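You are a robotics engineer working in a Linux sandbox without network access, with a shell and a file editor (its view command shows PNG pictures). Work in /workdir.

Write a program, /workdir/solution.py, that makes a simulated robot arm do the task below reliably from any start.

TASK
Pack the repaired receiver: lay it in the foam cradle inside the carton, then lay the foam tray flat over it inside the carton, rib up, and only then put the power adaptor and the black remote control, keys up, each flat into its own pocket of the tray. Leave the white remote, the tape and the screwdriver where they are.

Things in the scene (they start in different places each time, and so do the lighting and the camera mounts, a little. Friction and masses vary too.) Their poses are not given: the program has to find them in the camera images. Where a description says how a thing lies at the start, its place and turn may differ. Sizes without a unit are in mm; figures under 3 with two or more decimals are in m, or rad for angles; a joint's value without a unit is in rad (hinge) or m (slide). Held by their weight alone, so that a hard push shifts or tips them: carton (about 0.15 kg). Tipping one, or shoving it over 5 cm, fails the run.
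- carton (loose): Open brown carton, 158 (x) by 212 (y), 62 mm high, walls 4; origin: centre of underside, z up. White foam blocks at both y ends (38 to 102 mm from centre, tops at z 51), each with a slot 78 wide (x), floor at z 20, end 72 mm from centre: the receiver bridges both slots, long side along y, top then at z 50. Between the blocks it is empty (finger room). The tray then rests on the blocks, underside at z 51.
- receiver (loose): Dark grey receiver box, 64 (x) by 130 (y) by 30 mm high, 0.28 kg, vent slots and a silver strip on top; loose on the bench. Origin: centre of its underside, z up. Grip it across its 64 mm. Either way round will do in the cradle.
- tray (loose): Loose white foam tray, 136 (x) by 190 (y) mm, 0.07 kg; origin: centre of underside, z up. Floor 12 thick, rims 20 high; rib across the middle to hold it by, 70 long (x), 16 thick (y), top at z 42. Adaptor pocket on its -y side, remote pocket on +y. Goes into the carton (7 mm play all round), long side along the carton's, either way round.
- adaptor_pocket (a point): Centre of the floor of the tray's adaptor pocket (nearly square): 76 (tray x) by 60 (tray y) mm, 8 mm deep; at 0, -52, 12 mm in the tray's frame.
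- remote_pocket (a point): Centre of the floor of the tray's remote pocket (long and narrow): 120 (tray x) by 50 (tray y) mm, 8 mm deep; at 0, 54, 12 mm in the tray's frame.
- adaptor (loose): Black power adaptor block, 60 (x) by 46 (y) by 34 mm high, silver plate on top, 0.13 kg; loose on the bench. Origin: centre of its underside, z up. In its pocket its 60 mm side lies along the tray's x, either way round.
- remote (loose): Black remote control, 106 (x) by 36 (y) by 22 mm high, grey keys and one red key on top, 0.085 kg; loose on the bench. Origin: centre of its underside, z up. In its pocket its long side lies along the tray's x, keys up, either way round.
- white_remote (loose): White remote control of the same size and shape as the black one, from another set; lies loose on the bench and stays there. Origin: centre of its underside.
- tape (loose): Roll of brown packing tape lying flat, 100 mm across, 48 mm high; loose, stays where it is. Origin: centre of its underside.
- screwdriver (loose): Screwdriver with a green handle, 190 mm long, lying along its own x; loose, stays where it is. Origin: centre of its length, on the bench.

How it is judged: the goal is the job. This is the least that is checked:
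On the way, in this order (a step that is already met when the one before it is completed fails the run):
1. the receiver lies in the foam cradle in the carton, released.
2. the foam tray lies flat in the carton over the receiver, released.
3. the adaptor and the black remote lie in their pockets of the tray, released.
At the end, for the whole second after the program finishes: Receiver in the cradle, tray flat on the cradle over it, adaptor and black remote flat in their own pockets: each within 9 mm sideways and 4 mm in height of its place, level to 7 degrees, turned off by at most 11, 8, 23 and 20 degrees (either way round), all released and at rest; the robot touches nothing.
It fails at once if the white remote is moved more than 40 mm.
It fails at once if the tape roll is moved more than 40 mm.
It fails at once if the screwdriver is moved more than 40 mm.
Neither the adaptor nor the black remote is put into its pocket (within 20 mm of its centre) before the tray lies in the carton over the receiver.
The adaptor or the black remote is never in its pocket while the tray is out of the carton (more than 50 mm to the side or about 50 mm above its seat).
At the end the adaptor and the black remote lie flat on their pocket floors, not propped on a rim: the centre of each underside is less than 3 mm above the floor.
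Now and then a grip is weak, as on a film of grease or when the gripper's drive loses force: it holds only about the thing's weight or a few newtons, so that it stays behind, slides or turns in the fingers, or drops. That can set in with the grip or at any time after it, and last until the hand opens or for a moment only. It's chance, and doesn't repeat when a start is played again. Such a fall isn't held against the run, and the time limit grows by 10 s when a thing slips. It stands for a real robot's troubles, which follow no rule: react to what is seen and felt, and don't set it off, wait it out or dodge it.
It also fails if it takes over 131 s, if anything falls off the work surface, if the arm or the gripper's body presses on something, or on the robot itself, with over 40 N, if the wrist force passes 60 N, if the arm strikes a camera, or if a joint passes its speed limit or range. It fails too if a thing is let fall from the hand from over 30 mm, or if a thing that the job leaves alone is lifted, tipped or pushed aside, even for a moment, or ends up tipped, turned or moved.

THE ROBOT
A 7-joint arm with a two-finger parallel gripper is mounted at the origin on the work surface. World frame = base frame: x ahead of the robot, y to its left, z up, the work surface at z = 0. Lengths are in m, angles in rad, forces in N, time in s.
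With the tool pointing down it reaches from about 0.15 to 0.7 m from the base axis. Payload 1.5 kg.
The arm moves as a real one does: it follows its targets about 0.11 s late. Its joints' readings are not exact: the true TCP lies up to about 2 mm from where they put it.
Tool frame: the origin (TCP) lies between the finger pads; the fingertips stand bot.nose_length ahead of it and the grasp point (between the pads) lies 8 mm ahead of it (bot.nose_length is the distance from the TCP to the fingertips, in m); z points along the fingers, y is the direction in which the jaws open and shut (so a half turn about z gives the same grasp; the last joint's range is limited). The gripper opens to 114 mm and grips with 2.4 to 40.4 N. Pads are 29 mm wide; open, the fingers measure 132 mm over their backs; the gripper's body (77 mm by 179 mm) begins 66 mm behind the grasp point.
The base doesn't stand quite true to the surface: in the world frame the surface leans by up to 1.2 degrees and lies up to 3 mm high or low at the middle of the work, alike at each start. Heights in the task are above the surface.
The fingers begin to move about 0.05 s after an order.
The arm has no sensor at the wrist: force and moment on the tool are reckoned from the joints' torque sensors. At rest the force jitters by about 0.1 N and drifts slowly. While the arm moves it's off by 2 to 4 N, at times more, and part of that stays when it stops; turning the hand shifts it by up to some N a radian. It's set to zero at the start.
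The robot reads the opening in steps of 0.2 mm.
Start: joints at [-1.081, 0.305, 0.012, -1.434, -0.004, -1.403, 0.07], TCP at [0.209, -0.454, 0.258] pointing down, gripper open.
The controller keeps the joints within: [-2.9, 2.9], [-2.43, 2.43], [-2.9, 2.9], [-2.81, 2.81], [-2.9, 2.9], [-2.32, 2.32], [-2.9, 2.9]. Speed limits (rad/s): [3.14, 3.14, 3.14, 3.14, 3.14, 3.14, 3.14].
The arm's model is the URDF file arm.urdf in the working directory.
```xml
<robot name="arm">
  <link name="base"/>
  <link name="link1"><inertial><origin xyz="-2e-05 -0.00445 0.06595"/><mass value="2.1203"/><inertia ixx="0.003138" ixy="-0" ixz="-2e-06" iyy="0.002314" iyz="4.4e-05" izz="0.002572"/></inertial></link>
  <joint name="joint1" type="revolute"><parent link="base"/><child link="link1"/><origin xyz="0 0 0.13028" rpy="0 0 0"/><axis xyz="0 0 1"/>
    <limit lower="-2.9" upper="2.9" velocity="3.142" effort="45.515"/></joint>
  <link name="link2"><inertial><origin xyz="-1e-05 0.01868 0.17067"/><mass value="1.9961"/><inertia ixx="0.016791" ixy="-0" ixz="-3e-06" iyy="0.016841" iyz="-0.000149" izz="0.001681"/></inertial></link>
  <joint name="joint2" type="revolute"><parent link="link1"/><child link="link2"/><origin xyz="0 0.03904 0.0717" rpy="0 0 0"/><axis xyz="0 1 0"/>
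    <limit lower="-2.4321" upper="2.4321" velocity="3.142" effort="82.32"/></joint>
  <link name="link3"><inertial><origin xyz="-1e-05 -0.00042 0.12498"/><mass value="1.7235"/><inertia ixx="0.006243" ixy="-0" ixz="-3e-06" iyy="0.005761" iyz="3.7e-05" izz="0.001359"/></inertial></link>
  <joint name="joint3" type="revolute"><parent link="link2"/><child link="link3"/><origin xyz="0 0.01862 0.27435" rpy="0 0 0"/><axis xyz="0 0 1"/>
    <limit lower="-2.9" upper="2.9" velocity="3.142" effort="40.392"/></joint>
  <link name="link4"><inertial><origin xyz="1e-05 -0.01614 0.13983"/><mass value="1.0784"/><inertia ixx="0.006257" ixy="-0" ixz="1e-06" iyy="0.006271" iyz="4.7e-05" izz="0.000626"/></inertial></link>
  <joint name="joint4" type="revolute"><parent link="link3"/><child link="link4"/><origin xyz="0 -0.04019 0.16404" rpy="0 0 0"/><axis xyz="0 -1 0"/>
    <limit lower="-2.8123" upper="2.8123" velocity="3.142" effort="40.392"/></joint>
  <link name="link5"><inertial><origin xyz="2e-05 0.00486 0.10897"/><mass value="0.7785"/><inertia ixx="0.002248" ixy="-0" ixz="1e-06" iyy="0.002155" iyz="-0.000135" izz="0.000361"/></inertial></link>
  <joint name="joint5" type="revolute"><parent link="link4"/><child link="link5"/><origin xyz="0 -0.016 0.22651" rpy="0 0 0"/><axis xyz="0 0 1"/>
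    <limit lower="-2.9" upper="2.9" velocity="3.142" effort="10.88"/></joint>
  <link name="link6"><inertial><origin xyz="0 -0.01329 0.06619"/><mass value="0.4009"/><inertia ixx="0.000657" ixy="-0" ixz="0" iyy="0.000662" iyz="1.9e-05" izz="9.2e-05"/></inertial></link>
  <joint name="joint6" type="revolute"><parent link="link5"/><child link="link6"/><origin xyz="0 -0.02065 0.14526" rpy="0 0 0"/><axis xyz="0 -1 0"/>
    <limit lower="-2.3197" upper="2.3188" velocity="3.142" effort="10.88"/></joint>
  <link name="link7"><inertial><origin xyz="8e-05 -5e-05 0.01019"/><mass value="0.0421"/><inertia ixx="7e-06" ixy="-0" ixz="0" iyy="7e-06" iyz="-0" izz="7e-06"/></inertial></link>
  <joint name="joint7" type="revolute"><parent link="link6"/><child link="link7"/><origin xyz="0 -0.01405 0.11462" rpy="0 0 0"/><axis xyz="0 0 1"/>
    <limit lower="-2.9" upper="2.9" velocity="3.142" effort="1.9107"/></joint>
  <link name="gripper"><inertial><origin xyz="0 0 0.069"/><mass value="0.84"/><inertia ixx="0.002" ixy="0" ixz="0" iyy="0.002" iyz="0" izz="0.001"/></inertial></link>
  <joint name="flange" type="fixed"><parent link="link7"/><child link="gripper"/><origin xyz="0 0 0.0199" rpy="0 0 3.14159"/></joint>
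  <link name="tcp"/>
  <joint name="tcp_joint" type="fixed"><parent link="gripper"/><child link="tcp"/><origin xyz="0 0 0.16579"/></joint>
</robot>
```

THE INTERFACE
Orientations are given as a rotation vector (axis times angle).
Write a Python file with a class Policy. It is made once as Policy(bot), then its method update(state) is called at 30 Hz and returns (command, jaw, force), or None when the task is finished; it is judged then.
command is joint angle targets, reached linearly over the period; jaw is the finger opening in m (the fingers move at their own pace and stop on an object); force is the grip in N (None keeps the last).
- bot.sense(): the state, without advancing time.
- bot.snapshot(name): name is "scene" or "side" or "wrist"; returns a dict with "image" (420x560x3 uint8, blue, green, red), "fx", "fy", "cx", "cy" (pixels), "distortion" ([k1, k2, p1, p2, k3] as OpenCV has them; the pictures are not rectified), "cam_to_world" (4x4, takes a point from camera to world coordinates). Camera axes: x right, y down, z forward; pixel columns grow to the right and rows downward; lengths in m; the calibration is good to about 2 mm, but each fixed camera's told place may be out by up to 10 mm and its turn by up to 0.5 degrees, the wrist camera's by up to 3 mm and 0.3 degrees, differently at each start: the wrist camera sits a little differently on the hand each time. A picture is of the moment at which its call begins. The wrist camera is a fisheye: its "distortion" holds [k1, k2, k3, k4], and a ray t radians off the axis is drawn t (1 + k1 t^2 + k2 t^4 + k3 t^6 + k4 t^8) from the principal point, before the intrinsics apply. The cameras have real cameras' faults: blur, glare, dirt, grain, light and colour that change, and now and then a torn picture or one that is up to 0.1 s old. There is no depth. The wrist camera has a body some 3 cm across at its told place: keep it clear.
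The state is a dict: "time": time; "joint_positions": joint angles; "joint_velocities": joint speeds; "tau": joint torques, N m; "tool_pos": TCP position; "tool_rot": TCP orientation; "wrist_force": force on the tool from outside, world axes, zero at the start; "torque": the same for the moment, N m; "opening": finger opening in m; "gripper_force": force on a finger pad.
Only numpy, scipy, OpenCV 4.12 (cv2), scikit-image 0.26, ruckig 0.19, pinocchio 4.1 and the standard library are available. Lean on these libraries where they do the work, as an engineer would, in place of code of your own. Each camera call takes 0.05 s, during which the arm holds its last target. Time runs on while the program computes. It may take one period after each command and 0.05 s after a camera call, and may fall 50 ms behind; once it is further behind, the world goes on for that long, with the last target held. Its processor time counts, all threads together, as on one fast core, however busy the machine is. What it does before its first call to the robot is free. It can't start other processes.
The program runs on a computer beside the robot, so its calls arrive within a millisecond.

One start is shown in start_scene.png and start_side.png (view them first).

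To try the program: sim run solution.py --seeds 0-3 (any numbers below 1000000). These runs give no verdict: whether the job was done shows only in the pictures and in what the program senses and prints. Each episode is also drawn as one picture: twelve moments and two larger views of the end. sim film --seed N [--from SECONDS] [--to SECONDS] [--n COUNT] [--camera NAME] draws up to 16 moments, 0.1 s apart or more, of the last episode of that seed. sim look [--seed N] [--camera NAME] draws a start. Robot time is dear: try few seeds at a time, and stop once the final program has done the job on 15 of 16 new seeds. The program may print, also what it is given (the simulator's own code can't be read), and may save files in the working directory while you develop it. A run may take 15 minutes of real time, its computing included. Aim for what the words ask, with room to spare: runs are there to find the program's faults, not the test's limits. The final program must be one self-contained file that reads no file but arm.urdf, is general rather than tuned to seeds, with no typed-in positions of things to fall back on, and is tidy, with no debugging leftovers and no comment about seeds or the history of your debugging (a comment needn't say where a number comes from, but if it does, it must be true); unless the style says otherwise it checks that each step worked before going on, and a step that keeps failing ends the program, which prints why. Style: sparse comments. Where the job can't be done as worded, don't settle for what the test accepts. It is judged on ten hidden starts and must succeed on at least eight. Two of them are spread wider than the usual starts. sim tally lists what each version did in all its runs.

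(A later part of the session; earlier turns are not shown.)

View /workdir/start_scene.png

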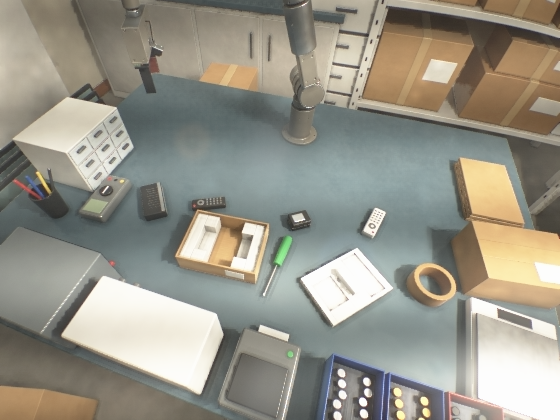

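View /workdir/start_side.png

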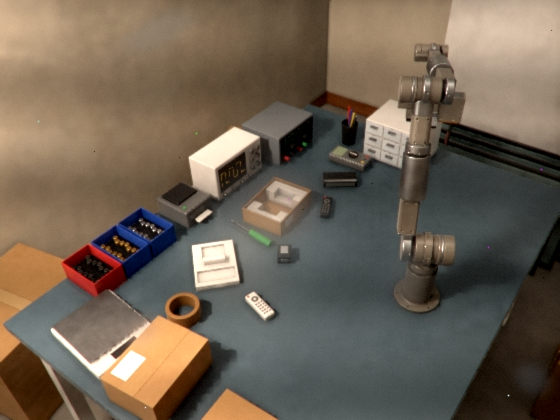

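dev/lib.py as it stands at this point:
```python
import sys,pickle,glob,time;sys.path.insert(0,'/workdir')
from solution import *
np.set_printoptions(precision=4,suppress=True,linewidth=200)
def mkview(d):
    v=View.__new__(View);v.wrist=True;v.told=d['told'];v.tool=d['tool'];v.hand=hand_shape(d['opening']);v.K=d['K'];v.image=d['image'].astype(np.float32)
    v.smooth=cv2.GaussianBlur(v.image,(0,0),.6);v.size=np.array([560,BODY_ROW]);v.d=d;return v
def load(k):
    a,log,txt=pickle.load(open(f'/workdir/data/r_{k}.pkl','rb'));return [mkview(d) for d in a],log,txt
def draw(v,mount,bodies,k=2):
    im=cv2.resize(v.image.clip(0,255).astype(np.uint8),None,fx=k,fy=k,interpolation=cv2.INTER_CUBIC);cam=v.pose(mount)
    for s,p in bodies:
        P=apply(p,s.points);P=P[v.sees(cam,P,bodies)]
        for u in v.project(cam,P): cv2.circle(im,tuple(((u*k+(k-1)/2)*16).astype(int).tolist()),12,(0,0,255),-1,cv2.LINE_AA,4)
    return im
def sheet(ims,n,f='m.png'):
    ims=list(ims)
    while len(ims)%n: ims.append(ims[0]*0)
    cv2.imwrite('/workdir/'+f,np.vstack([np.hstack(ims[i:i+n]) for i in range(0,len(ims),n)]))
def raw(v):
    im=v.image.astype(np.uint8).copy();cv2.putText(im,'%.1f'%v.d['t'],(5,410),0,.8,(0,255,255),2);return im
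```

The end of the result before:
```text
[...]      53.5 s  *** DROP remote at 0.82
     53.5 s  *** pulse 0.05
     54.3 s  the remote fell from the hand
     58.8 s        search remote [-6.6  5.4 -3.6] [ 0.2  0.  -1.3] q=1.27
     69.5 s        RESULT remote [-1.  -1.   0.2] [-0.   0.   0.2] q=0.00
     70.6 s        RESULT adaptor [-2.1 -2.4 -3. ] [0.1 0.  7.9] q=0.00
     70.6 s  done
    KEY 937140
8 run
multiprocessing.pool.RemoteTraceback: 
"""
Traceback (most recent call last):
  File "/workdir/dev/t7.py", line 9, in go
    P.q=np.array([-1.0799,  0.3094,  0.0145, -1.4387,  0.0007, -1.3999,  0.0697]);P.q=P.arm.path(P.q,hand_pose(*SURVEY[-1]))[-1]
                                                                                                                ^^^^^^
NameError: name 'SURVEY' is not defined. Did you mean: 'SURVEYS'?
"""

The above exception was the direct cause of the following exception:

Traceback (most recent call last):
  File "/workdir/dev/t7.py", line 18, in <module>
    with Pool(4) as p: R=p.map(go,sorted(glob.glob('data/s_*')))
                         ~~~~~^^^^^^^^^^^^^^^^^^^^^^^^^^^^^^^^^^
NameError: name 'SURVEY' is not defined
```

```bash
cd /workdir; ls -t data | head -8; python3 -c "
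import sys;sys.path.insert(0,'dev')
from lib import *
import os
ks=[f[7:13] for f in sorted(glob.glob('data/r_*'),key=os.path.getmtime)[-8:]]
def ov(v):
    im=draw(v,v.d['mount'],[(SHAPES[n],p) for n,p in v.d['poses'].items()],1)[:305,60:500].copy();cv2.putText(im,'%.1f'%v.d['t'],(5,295),0,.7,(0,255,255),2);return im
for k in ks:
    V,log,txt=load(k);T=' '.join(t for _,t in txt);print(k,log[-1][0]['time'])
    if '-168.7' in T: sheet([ov(v) for v in V if 76<v.d['t']<108],4,'m0.png');print('15')
    if '-102.3' in T: sheet([ov(v) for v in V if 61<v.d['t']<132],5,'m1.png');print('17')
V,_,txt=load(926747);sheet([ov(v) for v in V if 68<v.d['t']],5,'m2.png')
V,_,txt=load(939863);sheet([ov(v) for v in V if 47<v.d['t']<76],4,'m3.png')
for t,x in txt:
    if 47<t<76: print(round(t,1),x)
"
```

View /workdir/m0.png

View /workdir/m1.png

View /workdir/m2.png

View /workdir/m3.png

```text
r_926747.pkl
r_937140.pkl
r_954957.pkl
r_938072.pkl
r_941910.pkl
r_927705.pkl
r_939863.pkl
r_952564.pkl
952564 93.5667
939863 105.1417
927705 130.9583
15
941910 140.95
17
938072 67.6333
954957 88.0833
937140 70.6333
926747 119.525
48.6       recheck adaptor [-0.1  0.5 -0.8] [-0.   0.  -0.7] q=0.56
51.3 the adaptor was not held firmly on lifting
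52.7       recheck adaptor [ 0.5  1.6 -0.4] [-0.   0.  -0.1] q=0.57
54.1       recheck adaptor [-0.  -0.7 -0.4] [-0.  -0.   0.6] q=0.58
56.3       SHIFT adaptor [-7.2 -0.5 10.7] [ 0.1 -1.5 -0.4] q=0.00
57.7 the adaptor was not held firmly on lifting
59.1       recheck adaptor [ 1.6  1.  -0.3] [0. 0. 0.] q=0.58
60.4       recheck adaptor [-0.2 -0.2 -0.5] [ 0.  -0.   0.7] q=0.62
62.6       SHIFT adaptor [-5.1 -1.7  8.3] [ 0.1 -1.  -0. ] q=0.00
64.0 the adaptor was not held firmly on lifting
65.4       recheck adaptor [ 1.7 -0.5 -0.3] [-0.   0.  -0.1] q=0.60
66.7       recheck adaptor [-0.2 -0.1 -0.2] [-0.   0.  -0.5] q=0.61
71.6       recheck tray [0.2 1.2 0.2] [-0.  -0.   0.1] q=0.83
75.7       recheck tray [ 0.1 -0.2  0.5] [ 0. -0. -0.] q=0.88
75.7       recheck adaptor [-0.1 -2.4 -0.2] [0.  0.  0.7] q=0.78
75.7       RESULT adaptor [-0.   2.6 -0.7] [-0.   0.   0.7] q=0.00
75.7 the adaptor is in place
```

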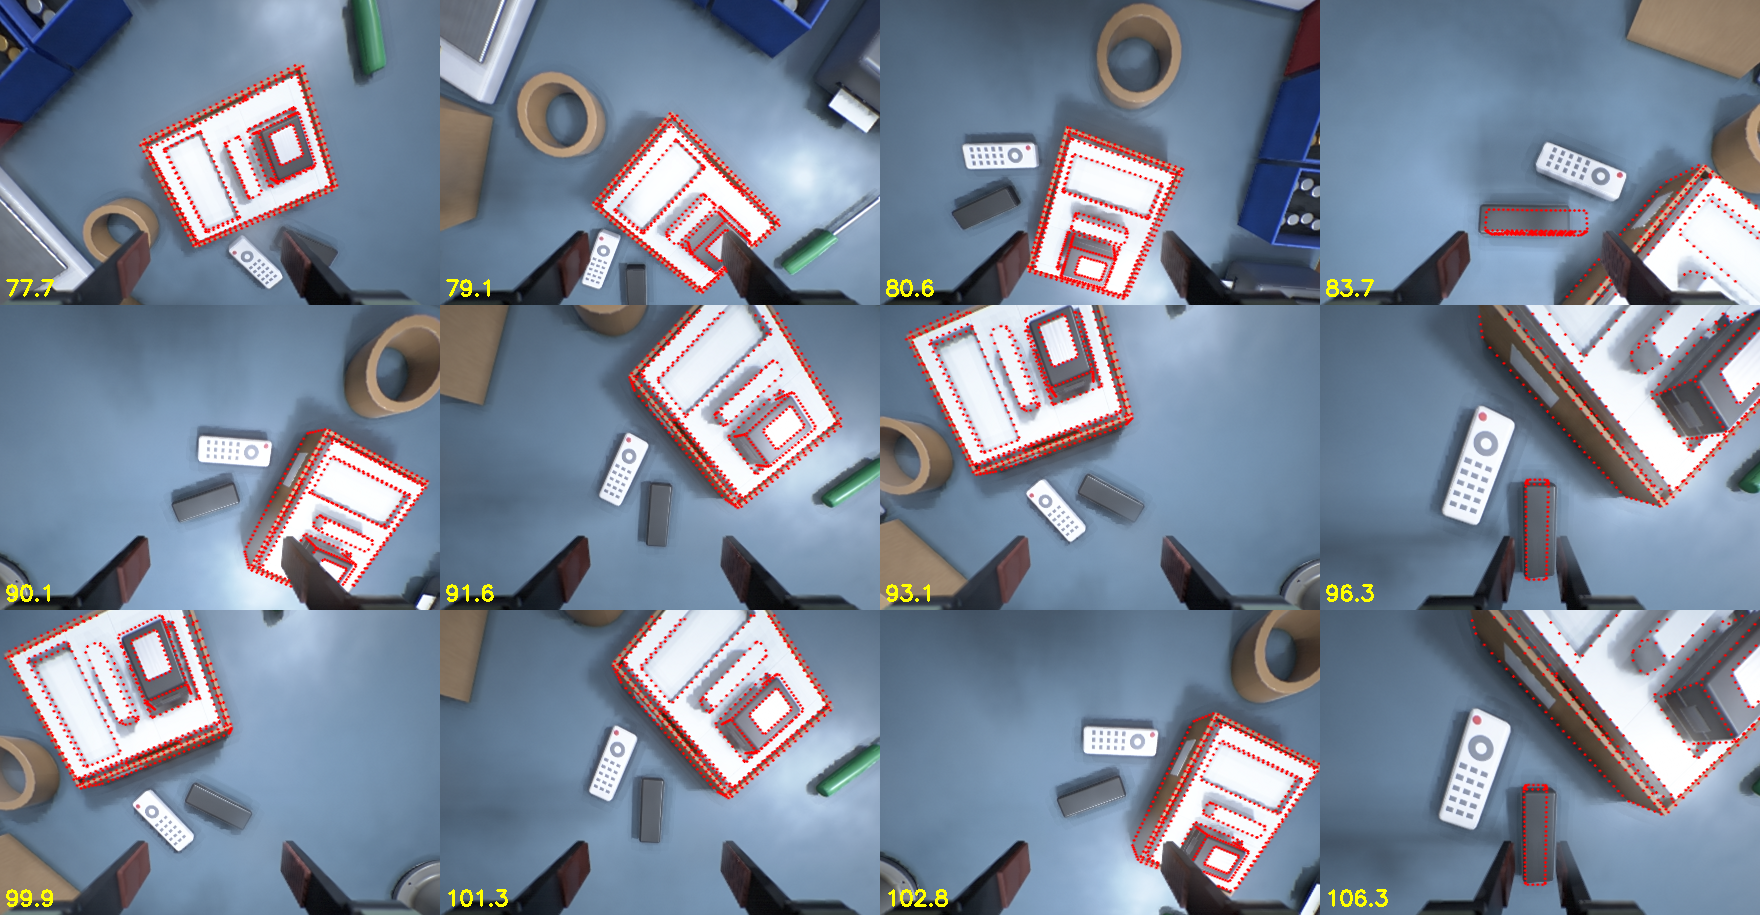

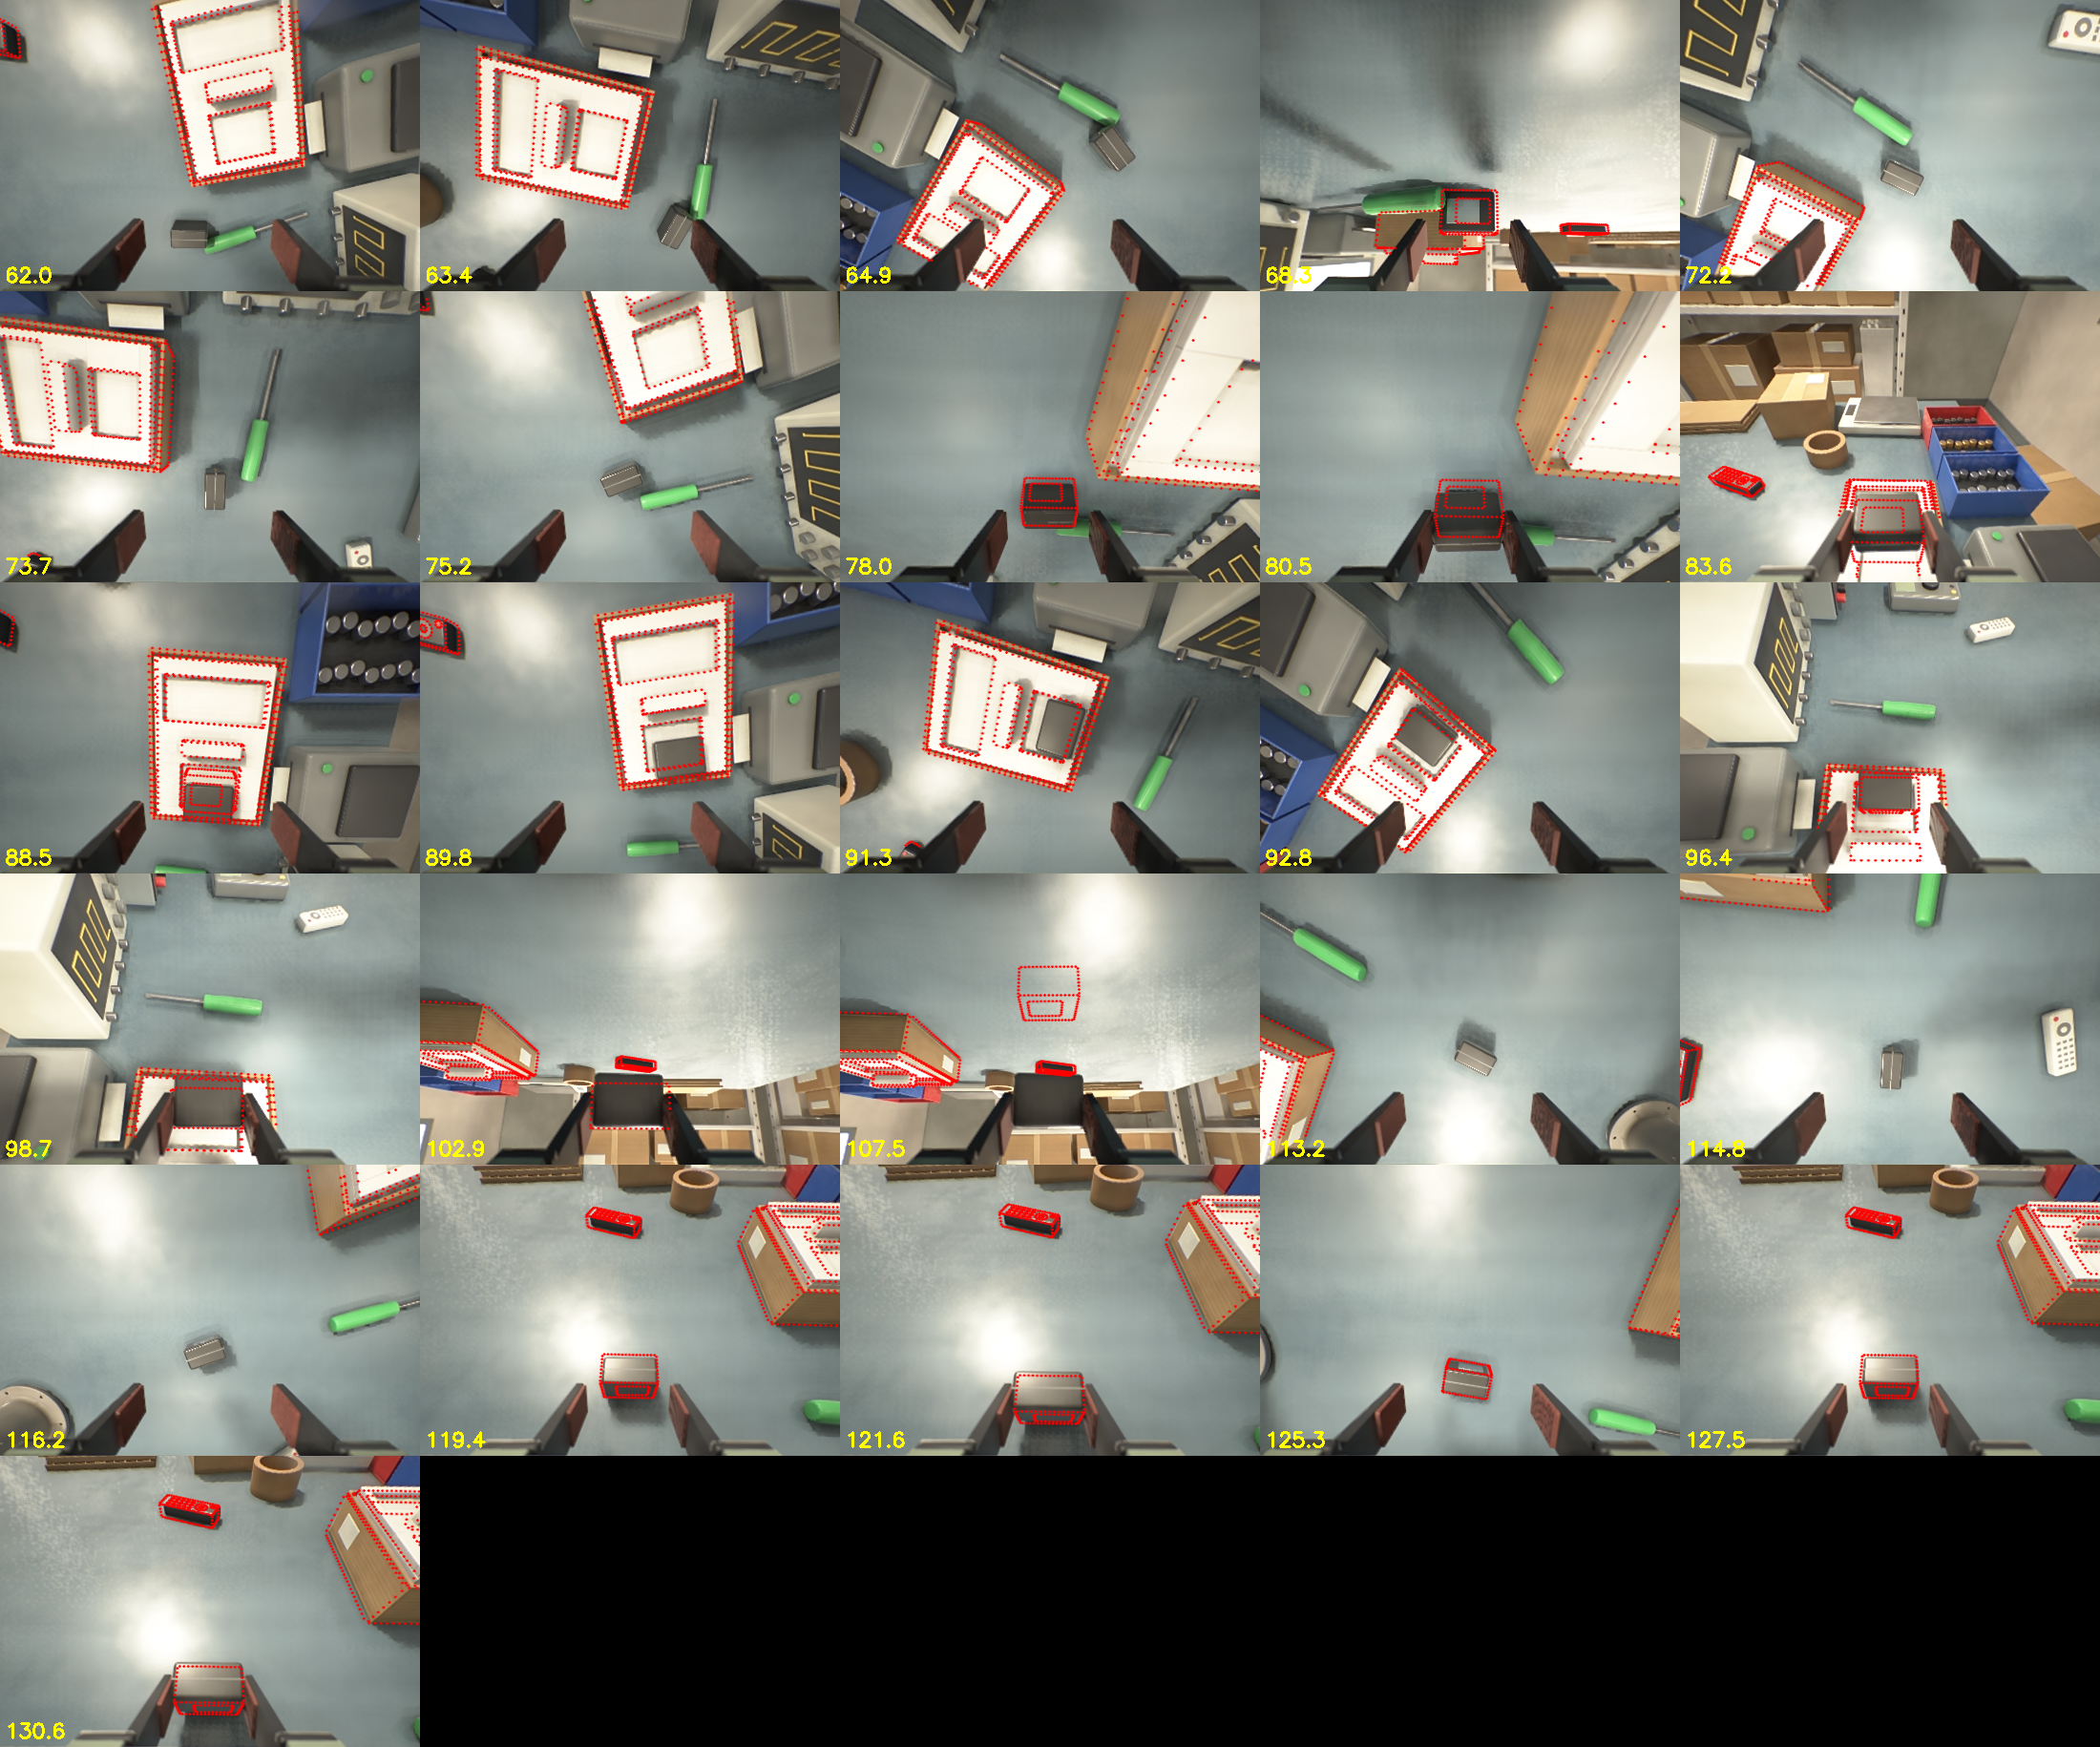

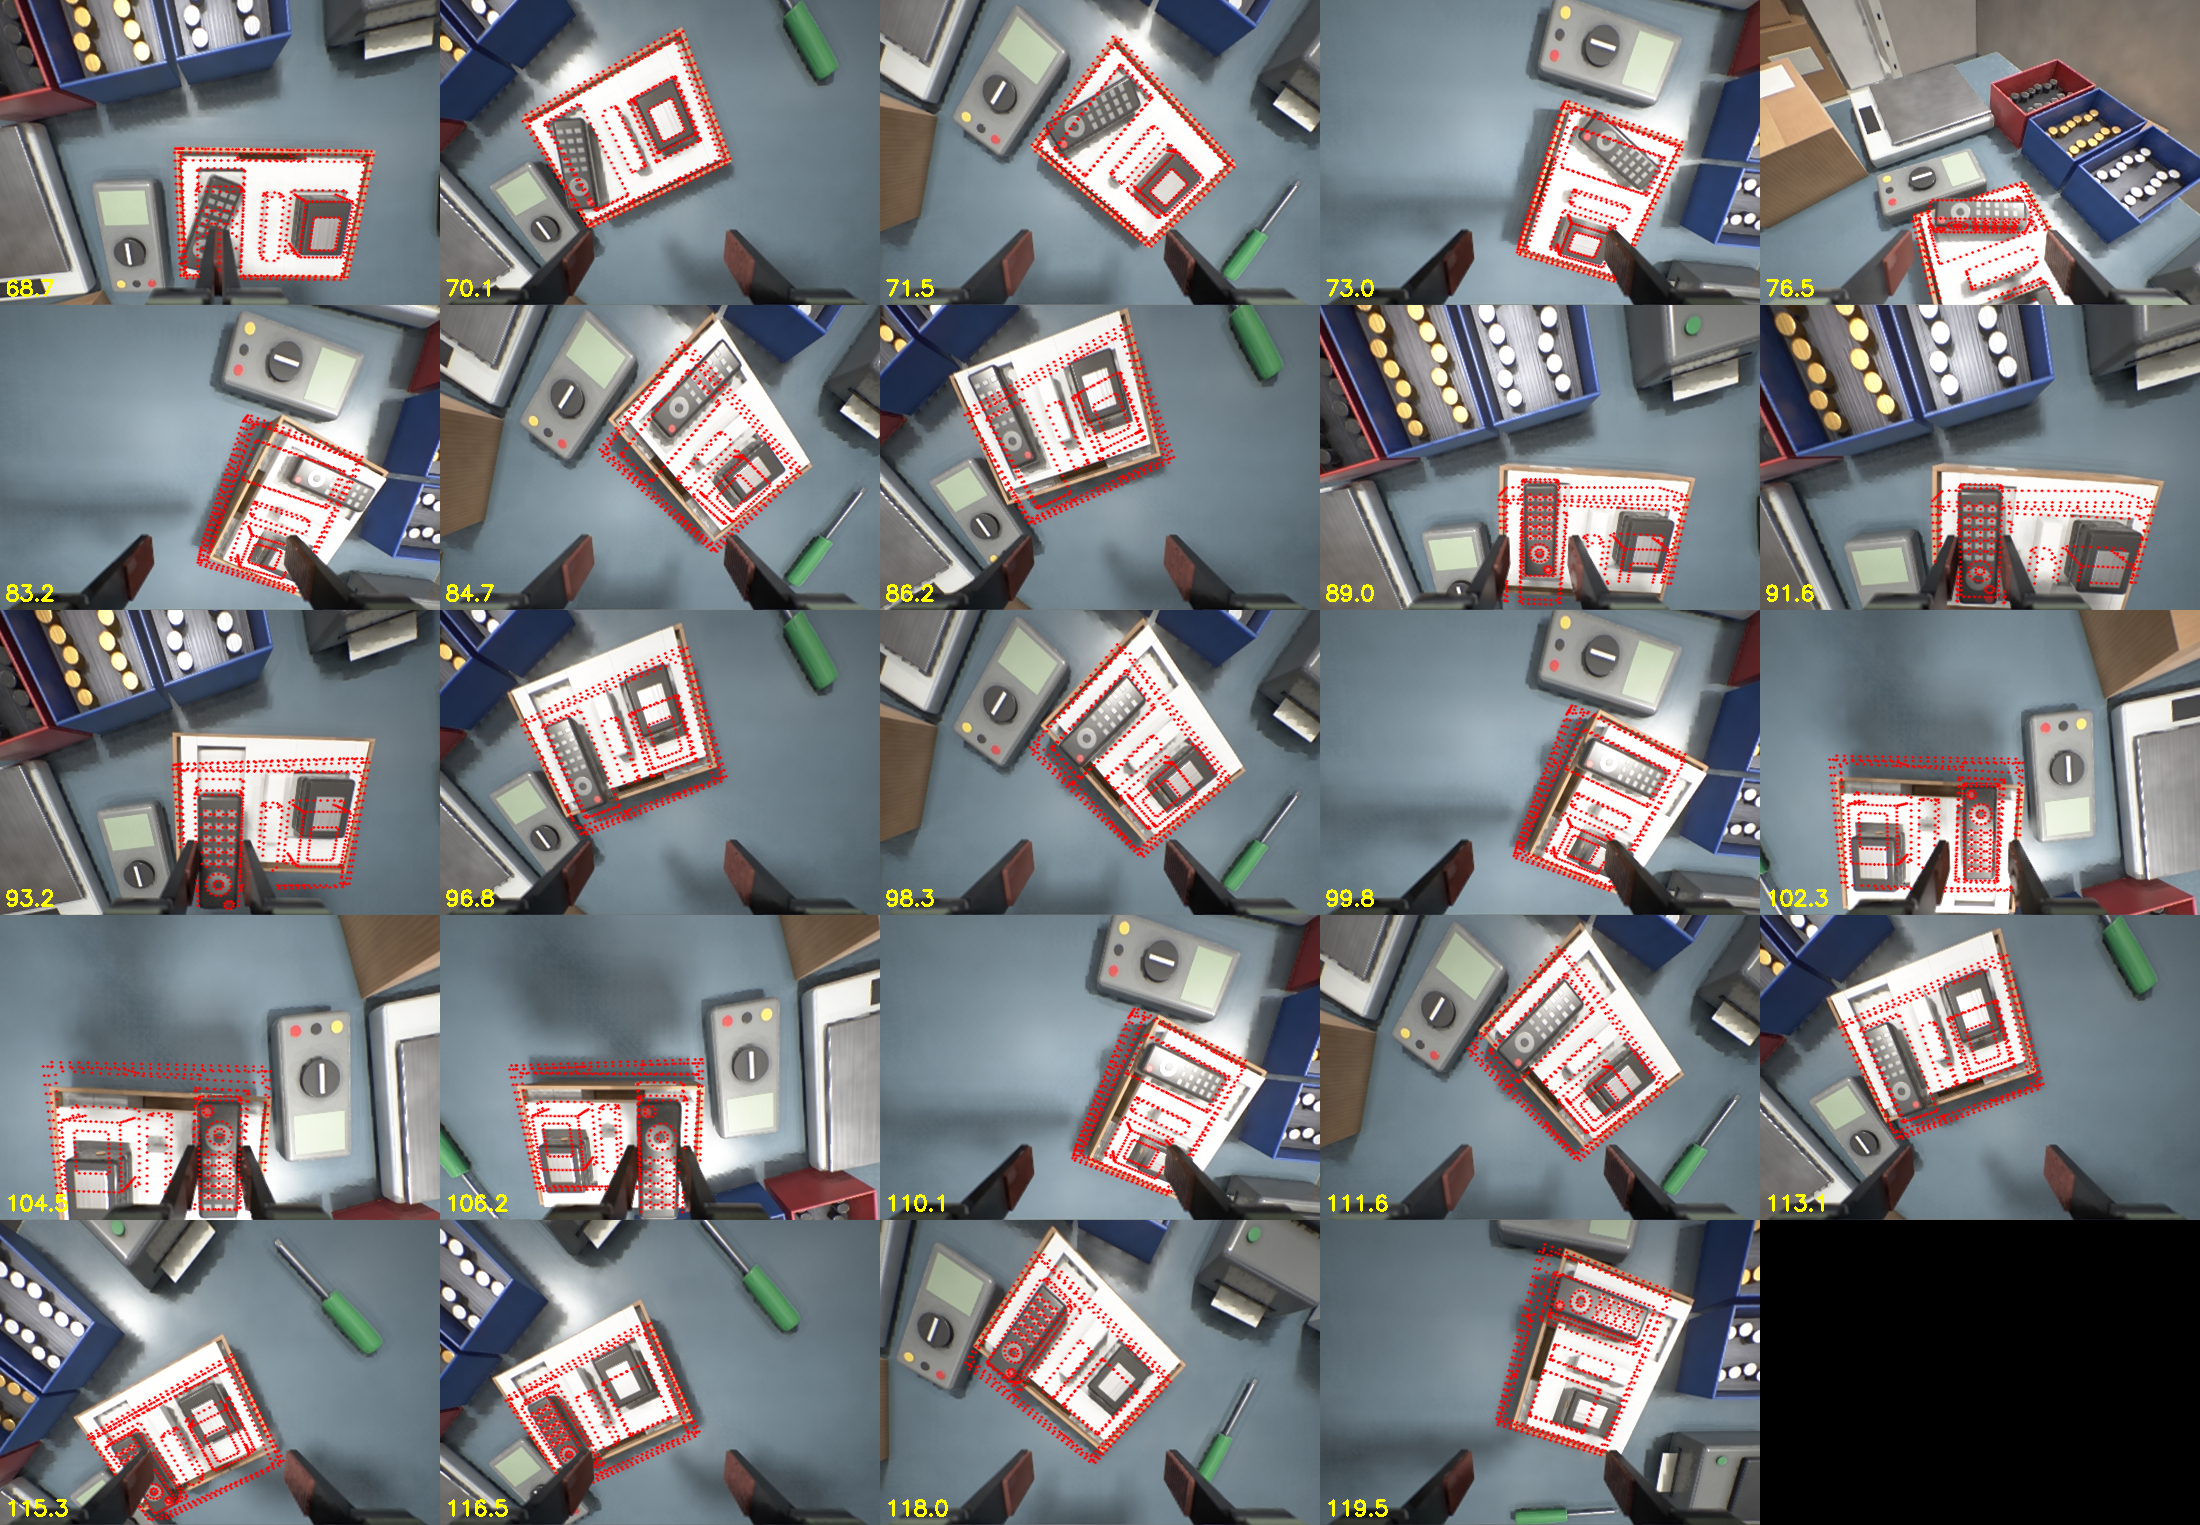

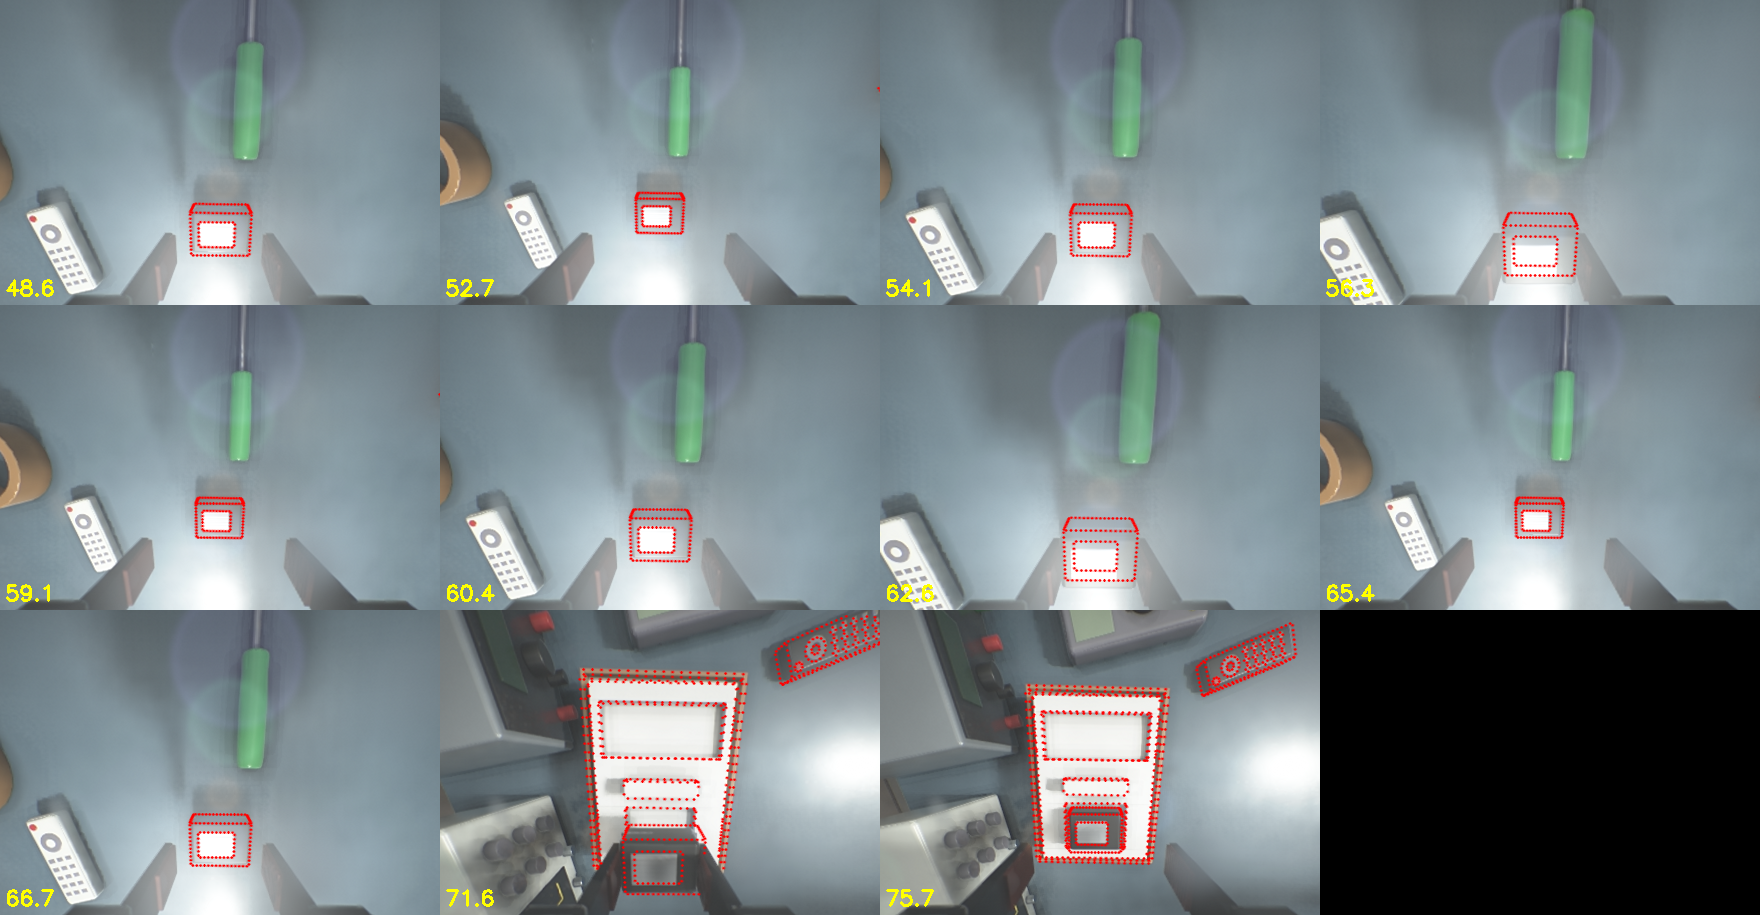

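```bash
cd /workdir; python3 -c "
import sys;sys.path.insert(0,'dev')
from lib import *
for k,t in((952564,75.0),(941910,47.9),(930078,34.8)):
    V,log,txt=load(k);print(k)
    for st,q,j in log:
        if t-1.9<st['time']<t-.55: print('  %.2f'%st['time'],(st['tool_pos']*1e3).round(1),st['wrist_force'].round(1),st['torque'].round(2),round(st['gripper_force']),round(st['opening']*1e3,1))
    print([x for tt,x in txt if t-4<tt<t+5])
"
```

```text
952564
  73.12 [ 547.3 -238.5  137.1] [ 1.9  0.6 -1.1] [ 0.16 -0.43  0.13] 22 46.0
  73.15 [ 547.4 -238.5  135.7] [ 2.2  1.3 -1.5] [ 0.29 -0.5   0.1 ] 13 46.0
  73.18 [ 547.4 -238.4  133.9] [ 2.1  1.2 -1.4] [ 0.21 -0.4   0.1 ] 11 46.0
  73.22 [ 547.3 -238.7  131.9] [ 2.   0.7 -1.7] [ 0.17 -0.39  0.1 ] 11 46.0
  73.25 [ 547.1 -239.   129.8] [ 2.2  0.8 -1.4] [ 0.15 -0.41  0.12] 11 46.0
  73.28 [ 546.9 -239.1  127.5] [ 2.   1.  -0.8] [ 0.01 -0.2   0.08] 30 45.8
  73.32 [ 546.8 -239.3  125.2] [ 1.   0.6 -0.4] [-0.01 -0.02  0.01] 30 45.8
  73.35 [ 546.6 -239.4  123.1] [ 0.7  1.4 -0.9] [ 0.21 -0.05 -0.08] 30 45.8
  73.38 [ 546.5 -239.7  120.9] [ 0.7  0.5 -0.1] [-0.04 -0.01  0.02] 30 45.8
  73.42 [ 546.4 -239.9  118.8] [ 1.6  1.2 -1. ] [ 0.17 -0.22  0.01] 30 45.8
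  73.45 [ 546.3 -240.   116.7] [ 1.6  1.1 -1.1] [ 0.23 -0.28  0.03] 30 45.8
  73.48 [ 546.2 -240.2  114.7] [ 1.9  2.  -0.9] [ 0.34 -0.32 -0.02] 30 45.8
  73.52 [ 546.1 -240.4  112.7] [ 2.   2.2 -1.2] [ 0.41 -0.37 -0.02] 30 45.8
  73.55 [ 546.  -240.5  110.7] [ 1.9  1.1 -1.3] [ 0.21 -0.37  0.08] 30 45.8
  73.58 [ 546.  -240.6  108.7] [ 1.8  0.  -1. ] [-0.05 -0.32  0.17] 30 45.8
  73.62 [ 545.9 -240.7  106.8] [ 1.7  0.1 -2. ] [ 0.03 -0.36  0.15] 30 45.8
  73.65 [ 545.9 -240.8  104.8] [ 2.5 -0.7 -1.2] [-0.13 -0.49  0.28] 30 45.8
  73.68 [ 545.8 -240.9  103. ] [ 3.1  0.3 -0.8] [-0.   -0.57  0.27] 30 45.8
  73.72 [ 545.7 -241.   101.2] [ 1.8  1.8 -1.1] [ 0.31 -0.26 -0.03] 30 45.8
  73.75 [ 545.6 -241.1   99.8] [ 2.2  1.  -0.7] [ 0.08 -0.31  0.09] 30 45.8
  73.78 [ 545.5 -241.1   98.8] [ 1.5  1.2 -0.7] [ 0.09 -0.15  0.03] 30 45.8
  73.82 [ 545.4 -241.1   98.3] [1.5 1.4 2.3] [ 0.19 -0.33  0.07] 30 45.8
  73.85 [ 545.5 -241.3   98.4] [2.  1.  0.6] [ 0.09 -0.26  0.08] 30 45.8
  73.88 [ 545.5 -241.3   98.4] [1.8 0.8 1.2] [ 0.04 -0.2   0.11] 30 45.8
  73.92 [ 545.5 -241.3   98.4] [1.7 1.1 1.6] [ 0.08 -0.16  0.06] 30 45.8
  73.95 [ 545.5 -241.3   98.4] [1.8 1.1 0.5] [ 0.08 -0.19  0.06] 30 45.8
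  73.98 [ 545.5 -241.3   98.3] [1.7 0.8 1.4] [ 0.11 -0.25  0.08] 30 45.8
  74.02 [ 545.5 -241.3   98.3] [1.5 1.1 2. ] [ 0.11 -0.17  0.05] 30 45.8
  74.05 [ 545.5 -241.3   98.3] [1.5 1.3 3. ] [ 0.19 -0.21  0.04] 30 45.8
  74.08 [ 545.5 -241.3   98.3] [1.4 1.3 3.7] [ 0.2  -0.25  0.07] 30 45.8
  74.12 [ 545.4 -241.3   98.3] [1.4 1.2 4.9] [ 0.23 -0.3   0.07] 30 45.8
  74.15 [ 545.5 -241.3   98.2] [1.2 1.8 6.4] [ 0.36 -0.22  0.05] 30 45.8
  74.18 [ 545.4 -241.3   98.2] [0.4 1.7 7.6] [ 0.38 -0.13  0.06] 30 45.8
  74.22 [ 545.5 -241.4   98.1] [0.8 1.6 2.4] [ 0.13 -0.08  0.03] 0 46.2
  74.25 [ 546.  -241.6   97.2] [ 1.5  1.8 -0.8] [ 0.35 -0.26 -0.05] 0 48.4
  74.28 [ 546.5 -241.9   97.2] [ 1.5  1.3 -0.4] [ 0.24 -0.23 -0.03] 0 51.2
  74.32 [ 546.4 -242.    97.5] [1.7 1.  0.7] [ 0.21 -0.24 -0.02] 0 53.6
  74.35 [ 545.7 -241.5   97.2] [ 1.2  1.1 -0.4] [ 0.2  -0.21  0.02] 0 54.9
  74.38 [ 545.2 -241.1   97.1] [ 1.3  0.5 -0.4] [ 0.01 -0.23  0.11] 0 55.3
  74.42 [ 544.8 -241.2   97.4] [1.7 0.1 0.9] [-0.04 -0.3   0.16] 0 55.8
['      recheck tray [ 0.7  1.6 -0.6] [-0. -0. -0.] q=0.77', 'the adaptor did not go down all the way', '      recheck carton [-0.3 -0.7 -0.7] [0.1 0.1 0.1] q=0.88', '      recheck tray [-0.7 -0.9  1. ] [-0. -0. -0.] q=0.76', '      search adaptor [ 0.2 -0.5 -1.4] [0.1 0.2 0.8] q=1.22', '      RESULT adaptor [ 0.2 -0.5 -1.4] [0.1 0.2 0.8] q=0.00', 'the adaptor is in place']
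941910
  46.01 [663.8 190.5 126.4] [ 0.6 -1.2  0.4] [0.06 0.11 0.13] 30 15.8
  46.04 [663.8 190.6 126.4] [ 0.6 -1.3  0.8] [-0.    0.14  0.15] 30 15.8
  46.08 [663.8 190.7 126.4] [ 0.7 -1.4  0.9] [-0.    0.16  0.16] 30 15.8
  46.11 [663.7 190.9 126.3] [ 0.6 -1.   0.8] [-0.01  0.15  0.14] 30 15.8
  46.14 [663.8 190.9 126.2] [ 0.3 -0.7  0.5] [-0.02  0.08  0.07] 30 15.8
  46.17 [663.9 190.9 125.9] [ 0.5 -1.2  0.5] [-0.    0.12  0.11] 30 15.8
  46.21 [664.1 191.  125.5] [ 0.5 -0.8  1.6] [-0.14  0.18  0.12] 30 15.8
  46.24 [664.6 191.1 124.7] [ 0.6 -0.2  0.7] [-0.09  0.11  0.08] 30 15.8
  46.27 [665.1 191.3 123.4] [ 0.4 -0.3  0.9] [-0.1   0.06  0.04] 30 15.8
  46.31 [665.5 191.5 121.5] [ 0.8 -0.1  1.3] [-0.23  0.17  0.09] 30 15.8
  46.34 [665.8 191.7 119.4] [ 2.2  0.2 -0.3] [-0.08  0.27  0.26] 30 15.8
  46.38 [665.5 191.7 117.3] [ 1.   0.7 -0.3] [-0.16  0.09  0.05] 30 15.8
  46.41 [664.9 191.6 115.2] [1.1 0.3 1.3] [-0.36  0.26  0.12] 30 15.8
  46.44 [664.5 191.4 113.1] [0.3 0.7 1.8] [-0.58  0.18 -0.03] 30 15.8
  46.48 [664.1 191.3 111. ] [0.1 1.4 1.4] [-0.58  0.12 -0.08] 30 15.8
  46.51 [663.9 191.1 109. ] [ 0.3 -0.6  0.2] [-0.02  0.07  0.06] 30 15.8
  46.54 [663.9 191.  107.1] [-0.1  0.1 -1. ] [ 0.02 -0.06 -0.04] 30 15.8
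  46.58 [663.9 191.  105.2] [-0.1 -0.4 -0.7] [ 0.05 -0.11 -0.07] 30 15.8
  46.61 [663.9 190.9 103.7] [ 0.4 -1.  -0.7] [0.17 0.01 0.09] 30 15.8
  46.64 [663.8 190.9 102.4] [ 0.1 -0.9 -0.8] [ 0.17 -0.03  0.05] 30 15.8
  46.67 [663.8 190.8 101.7] [-0.  -0.7 -0.3] [ 0.03 -0.01  0.01] 30 15.8
  46.71 [663.8 190.7 101.4] [-0.  -0.2 -0.4] [-0.03  0.    0.  ] 30 15.8
  46.74 [663.9 190.7 101.3] [ 0.4 -0.5 -0. ] [0.01 0.06 0.06] 30 15.8
  46.77 [664.  190.7 101.3] [ 0.3 -0.3  0.5] [-0.08  0.04  0.01] 30 15.8
  46.81 [664.  190.7 101.3] [ 0.5 -0.4  0.8] [-0.13  0.1   0.06] 30 15.8
  46.84 [664.  190.7 101.3] [ 0.3 -0.2  1. ] [-0.17  0.08  0.02] 30 15.8
  46.88 [664.  190.7 101.3] [ 0.2 -0.1  1. ] [-0.19  0.07 -0.  ] 30 15.8
  46.91 [664.1 190.7 101.2] [ 0.1 -0.   1.2] [-0.17  0.07 -0.01] 30 15.8
  46.94 [664.1 190.7 101.1] [-0.1 -0.8  1.7] [-0.01  0.03 -0.01] 30 15.8
  46.98 [664.2 190.6 101. ] [-0.  -1.   2.1] [-0.01  0.07 -0.  ] 30 15.8
  47.01 [664.1 190.6 100.9] [ 0.2 -0.9  2.4] [0.03 0.08 0.  ] 30 15.8
  47.04 [664.1 190.5 100.8] [ 0.5 -0.6  2.9] [0.   0.15 0.03] 30 15.8
  47.08 [664.1 190.5 100.6] [ 0.9 -0.7  4. ] [0.02 0.28 0.11] 30 15.8
  47.11 [664.1 190.5 100.5] [ 1.2 -0.7  5.5] [0.04 0.39 0.16] 30 15.8
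  47.14 [664.2 190.5 100.5] [ 1.1 -0.6  6.4] [-0.02  0.37  0.11] 30 15.8
  47.17 [664.2 190.4 100.4] [ 0.3 -0.2  3.5] [-0.32  0.16  0.03] 0 16.3
  47.21 [664.2 190.5  99.7] [ 0.  -0.6  1.3] [-0.3   0.   -0.06] 0 18.2
  47.24 [664.1 190.7  99.5] [-0.2  0.3  0.9] [-0.15 -0.   -0.06] 0 21.3
  47.27 [664.1 190.5  99.8] [-0.  -0.6  1.4] [-0.03 -0.01 -0.01] 0 23.7
  47.31 [664.1 190.2  99.7] [ 0.2 -0.7  1.7] [-0.09  0.03  0.03] 0 24.7
  47.34 [664.  190.2  99.6] [ 0.8 -0.9  0.9] [0.01 0.16 0.16] 0 25.4
['the tray did not go down all the way', '      recheck carton [ 0.4 -0.6  1.1] [-0.  -0.   0.2] q=0.56', '      search tray [ 0.5 -0.9 -0.9] [-0.1  0.   0.5] q=0.82', '      RESULT tray [ 0.5 -0.9 -0.9] [-0.1  0.   0.5] q=0.00', 'the tray is in place']
930078
  32.92 [633.2 259.9 123.7] [-2.2 -1.   0.8] [-0.   -0.05 -0.08] 30 15.8
  32.95 [633.4 260.  123.3] [-1.7 -1.3  0.5] [ 0.01 -0.02 -0.03] 30 15.8
  32.98 [633.8 260.1 122.5] [-1.2 -1.4  0.5] [ 0.04 -0.03  0.02] 30 15.8
  33.02 [634.2 260.4 121.2] [ 0.2 -1.5  0.4] [0.11 0.08 0.23] 30 15.8
  33.05 [634.6 260.6 119.3] [-0.6 -1.2 -0.6] [ 0.15 -0.09  0.09] 30 15.8
  33.08 [635.  260.8 117.2] [ 0.6 -1.5 -0.2] [0.14 0.09 0.3 ] 30 15.8
  33.12 [635.1 260.9 115.1] [ 0.2 -1.7 -1.1] [ 0.29 -0.17  0.24] 30 15.8
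  33.15 [634.6 260.7 113. ] [-1.  -1.3 -1.2] [ 0.2  -0.17  0.06] 30 15.8
  33.18 [634.1 260.6 110.9] [-1.4 -1.6 -0.9] [ 0.17 -0.15  0.06] 30 15.8
  33.22 [633.6 260.4 108.9] [-0.9 -1.5 -1. ] [ 0.2  -0.13  0.12] 30 15.8
  33.25 [633.3 260.3 106.8] [-1.8 -1.5 -0.6] [ 0.15 -0.17  0.  ] 30 15.8
  33.28 [633.2 260.3 104.9] [-1.1 -1.  -0.3] [ 0.05 -0.04  0.01] 30 15.8
  33.32 [633.1 260.3 103.1] [-0.7 -1.3 -0.2] [ 0.09 -0.01  0.12] 30 15.8
  33.35 [633.1 260.3 101.5] [-1.7 -0.9 -0. ] [ 0.01 -0.04 -0.07] 30 15.8
  33.38 [633.  260.4 100.3] [-1.8 -0.8 -0.5] [ 0.04 -0.1  -0.1 ] 30 15.8
  33.42 [633.  260.3  99.6] [-1.4 -0.5 -1. ] [ 0.07 -0.15 -0.08] 30 15.8
  33.45 [632.9 260.4  99.3] [-1.1 -1.3 -0.8] [ 0.13 -0.13  0.02] 30 15.8
  33.48 [633.  260.4  99.2] [-1.1 -1.  -0.6] [ 0.12 -0.11  0.01] 30 15.8
  33.52 [633.2 260.3  99.3] [-0.8 -1.  -0.8] [ 0.17 -0.16  0.05] 30 15.8
  33.55 [633.2 260.2  99.2] [-0.6 -1.4 -1.2] [ 0.2  -0.16  0.1 ] 30 15.8
  33.58 [633.3 260.2  99.2] [-0.4 -1.3 -1.1] [ 0.22 -0.13  0.14] 30 15.8
  33.62 [633.3 260.2  99.1] [-0.2 -1.2 -0.8] [ 0.18 -0.1   0.12] 30 15.8
  33.65 [633.3 260.2  99. ] [ 0.1 -1.2 -1.2] [ 0.2  -0.09  0.18] 30 15.8
  33.68 [633.3 260.2  98.9] [-0.3 -1.4 -1.2] [ 0.21 -0.1   0.16] 30 15.8
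  33.72 [633.3 260.1  98.7] [-0.1 -1.4 -1.4] [ 0.27 -0.12  0.21] 30 15.8
  33.75 [633.4 260.   98.4] [ 0.2 -1.9 -0.7] [ 0.3  -0.08  0.29] 30 15.8
  33.78 [633.5 260.   98.2] [-0.7 -2.1  0.7] [ 0.28 -0.06  0.21] 30 15.8
  33.82 [633.7 259.9  98.1] [-0.2 -2.2  0.4] [ 0.41 -0.13  0.28] 30 15.8
  33.85 [633.7 259.9  98.1] [-0.3 -2.2  1.8] [ 0.41 -0.05  0.29] 30 15.8
  33.88 [633.7 260.   98.1] [-0.1 -2.3  2.8] [ 0.42 -0.02  0.33] 30 15.8
  33.92 [633.7 259.9  98.1] [-0.1 -2.4  3.8] [ 0.4  -0.01  0.34] 30 15.8
  33.95 [633.7 259.9  98.1] [-0.2 -2.   4.7] [0.45 0.   0.32] 30 15.8
  33.98 [633.7 259.9  98. ] [ 0.5 -1.9  1.1] [0.28 0.   0.35] 0 16.3
  34.02 [633.6 259.9  97.1] [-0.1 -1.9 -1. ] [ 0.24 -0.08  0.24] 0 18.2
  34.05 [633.6 259.9  96.8] [-0.7 -1.8 -0.6] [ 0.22 -0.08  0.18] 0 21.3
  34.08 [633.6 259.8  97. ] [-0.3 -1.8  0.8] [0.12 0.01 0.19] 0 23.7
  34.12 [633.6 259.8  97. ] [-0.4 -1.5  1.2] [0.08 0.04 0.17] 0 24.7
  34.15 [633.5 259.9  96.8] [-0.5 -1.5  0.2] [0.1  0.01 0.14] 0 25.4
  34.18 [633.5 259.9  96.9] [-0.3 -1.5  0.5] [0.09 0.04 0.16] 0 25.6
  34.22 [633.5 259.8  97.1] [-0.3 -1.7  1.2] [0.11 0.08 0.22] 0 25.8
['      steady tray [ 0.4 -0.4  0.3] [-0.   0.3 -0.3] q=0.78 f=30', '      loose tray [ 0.3 -0.4  0.3] [ 0.   0.4 -0.3] q=0.79 f=30', '      early tray [ 0.5 -0.2 -4.9] [ 0.   0.1 -0.2] q=0.00 f=30', 'the tray did not go down all the way', '      recheck carton [-0.1  0.5  0.7] [-0.  0.  0.] q=0.59 f=0', '      search tray [ 0.2  0.7 -0.2] [-0.  -0.   0.7] q=0.90 f=0', '      RESULT tray [ 0.2  0.7 -0.2] [-0.  -0.   0.7] q=0.00 f=0', 'the tray is in place']
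```

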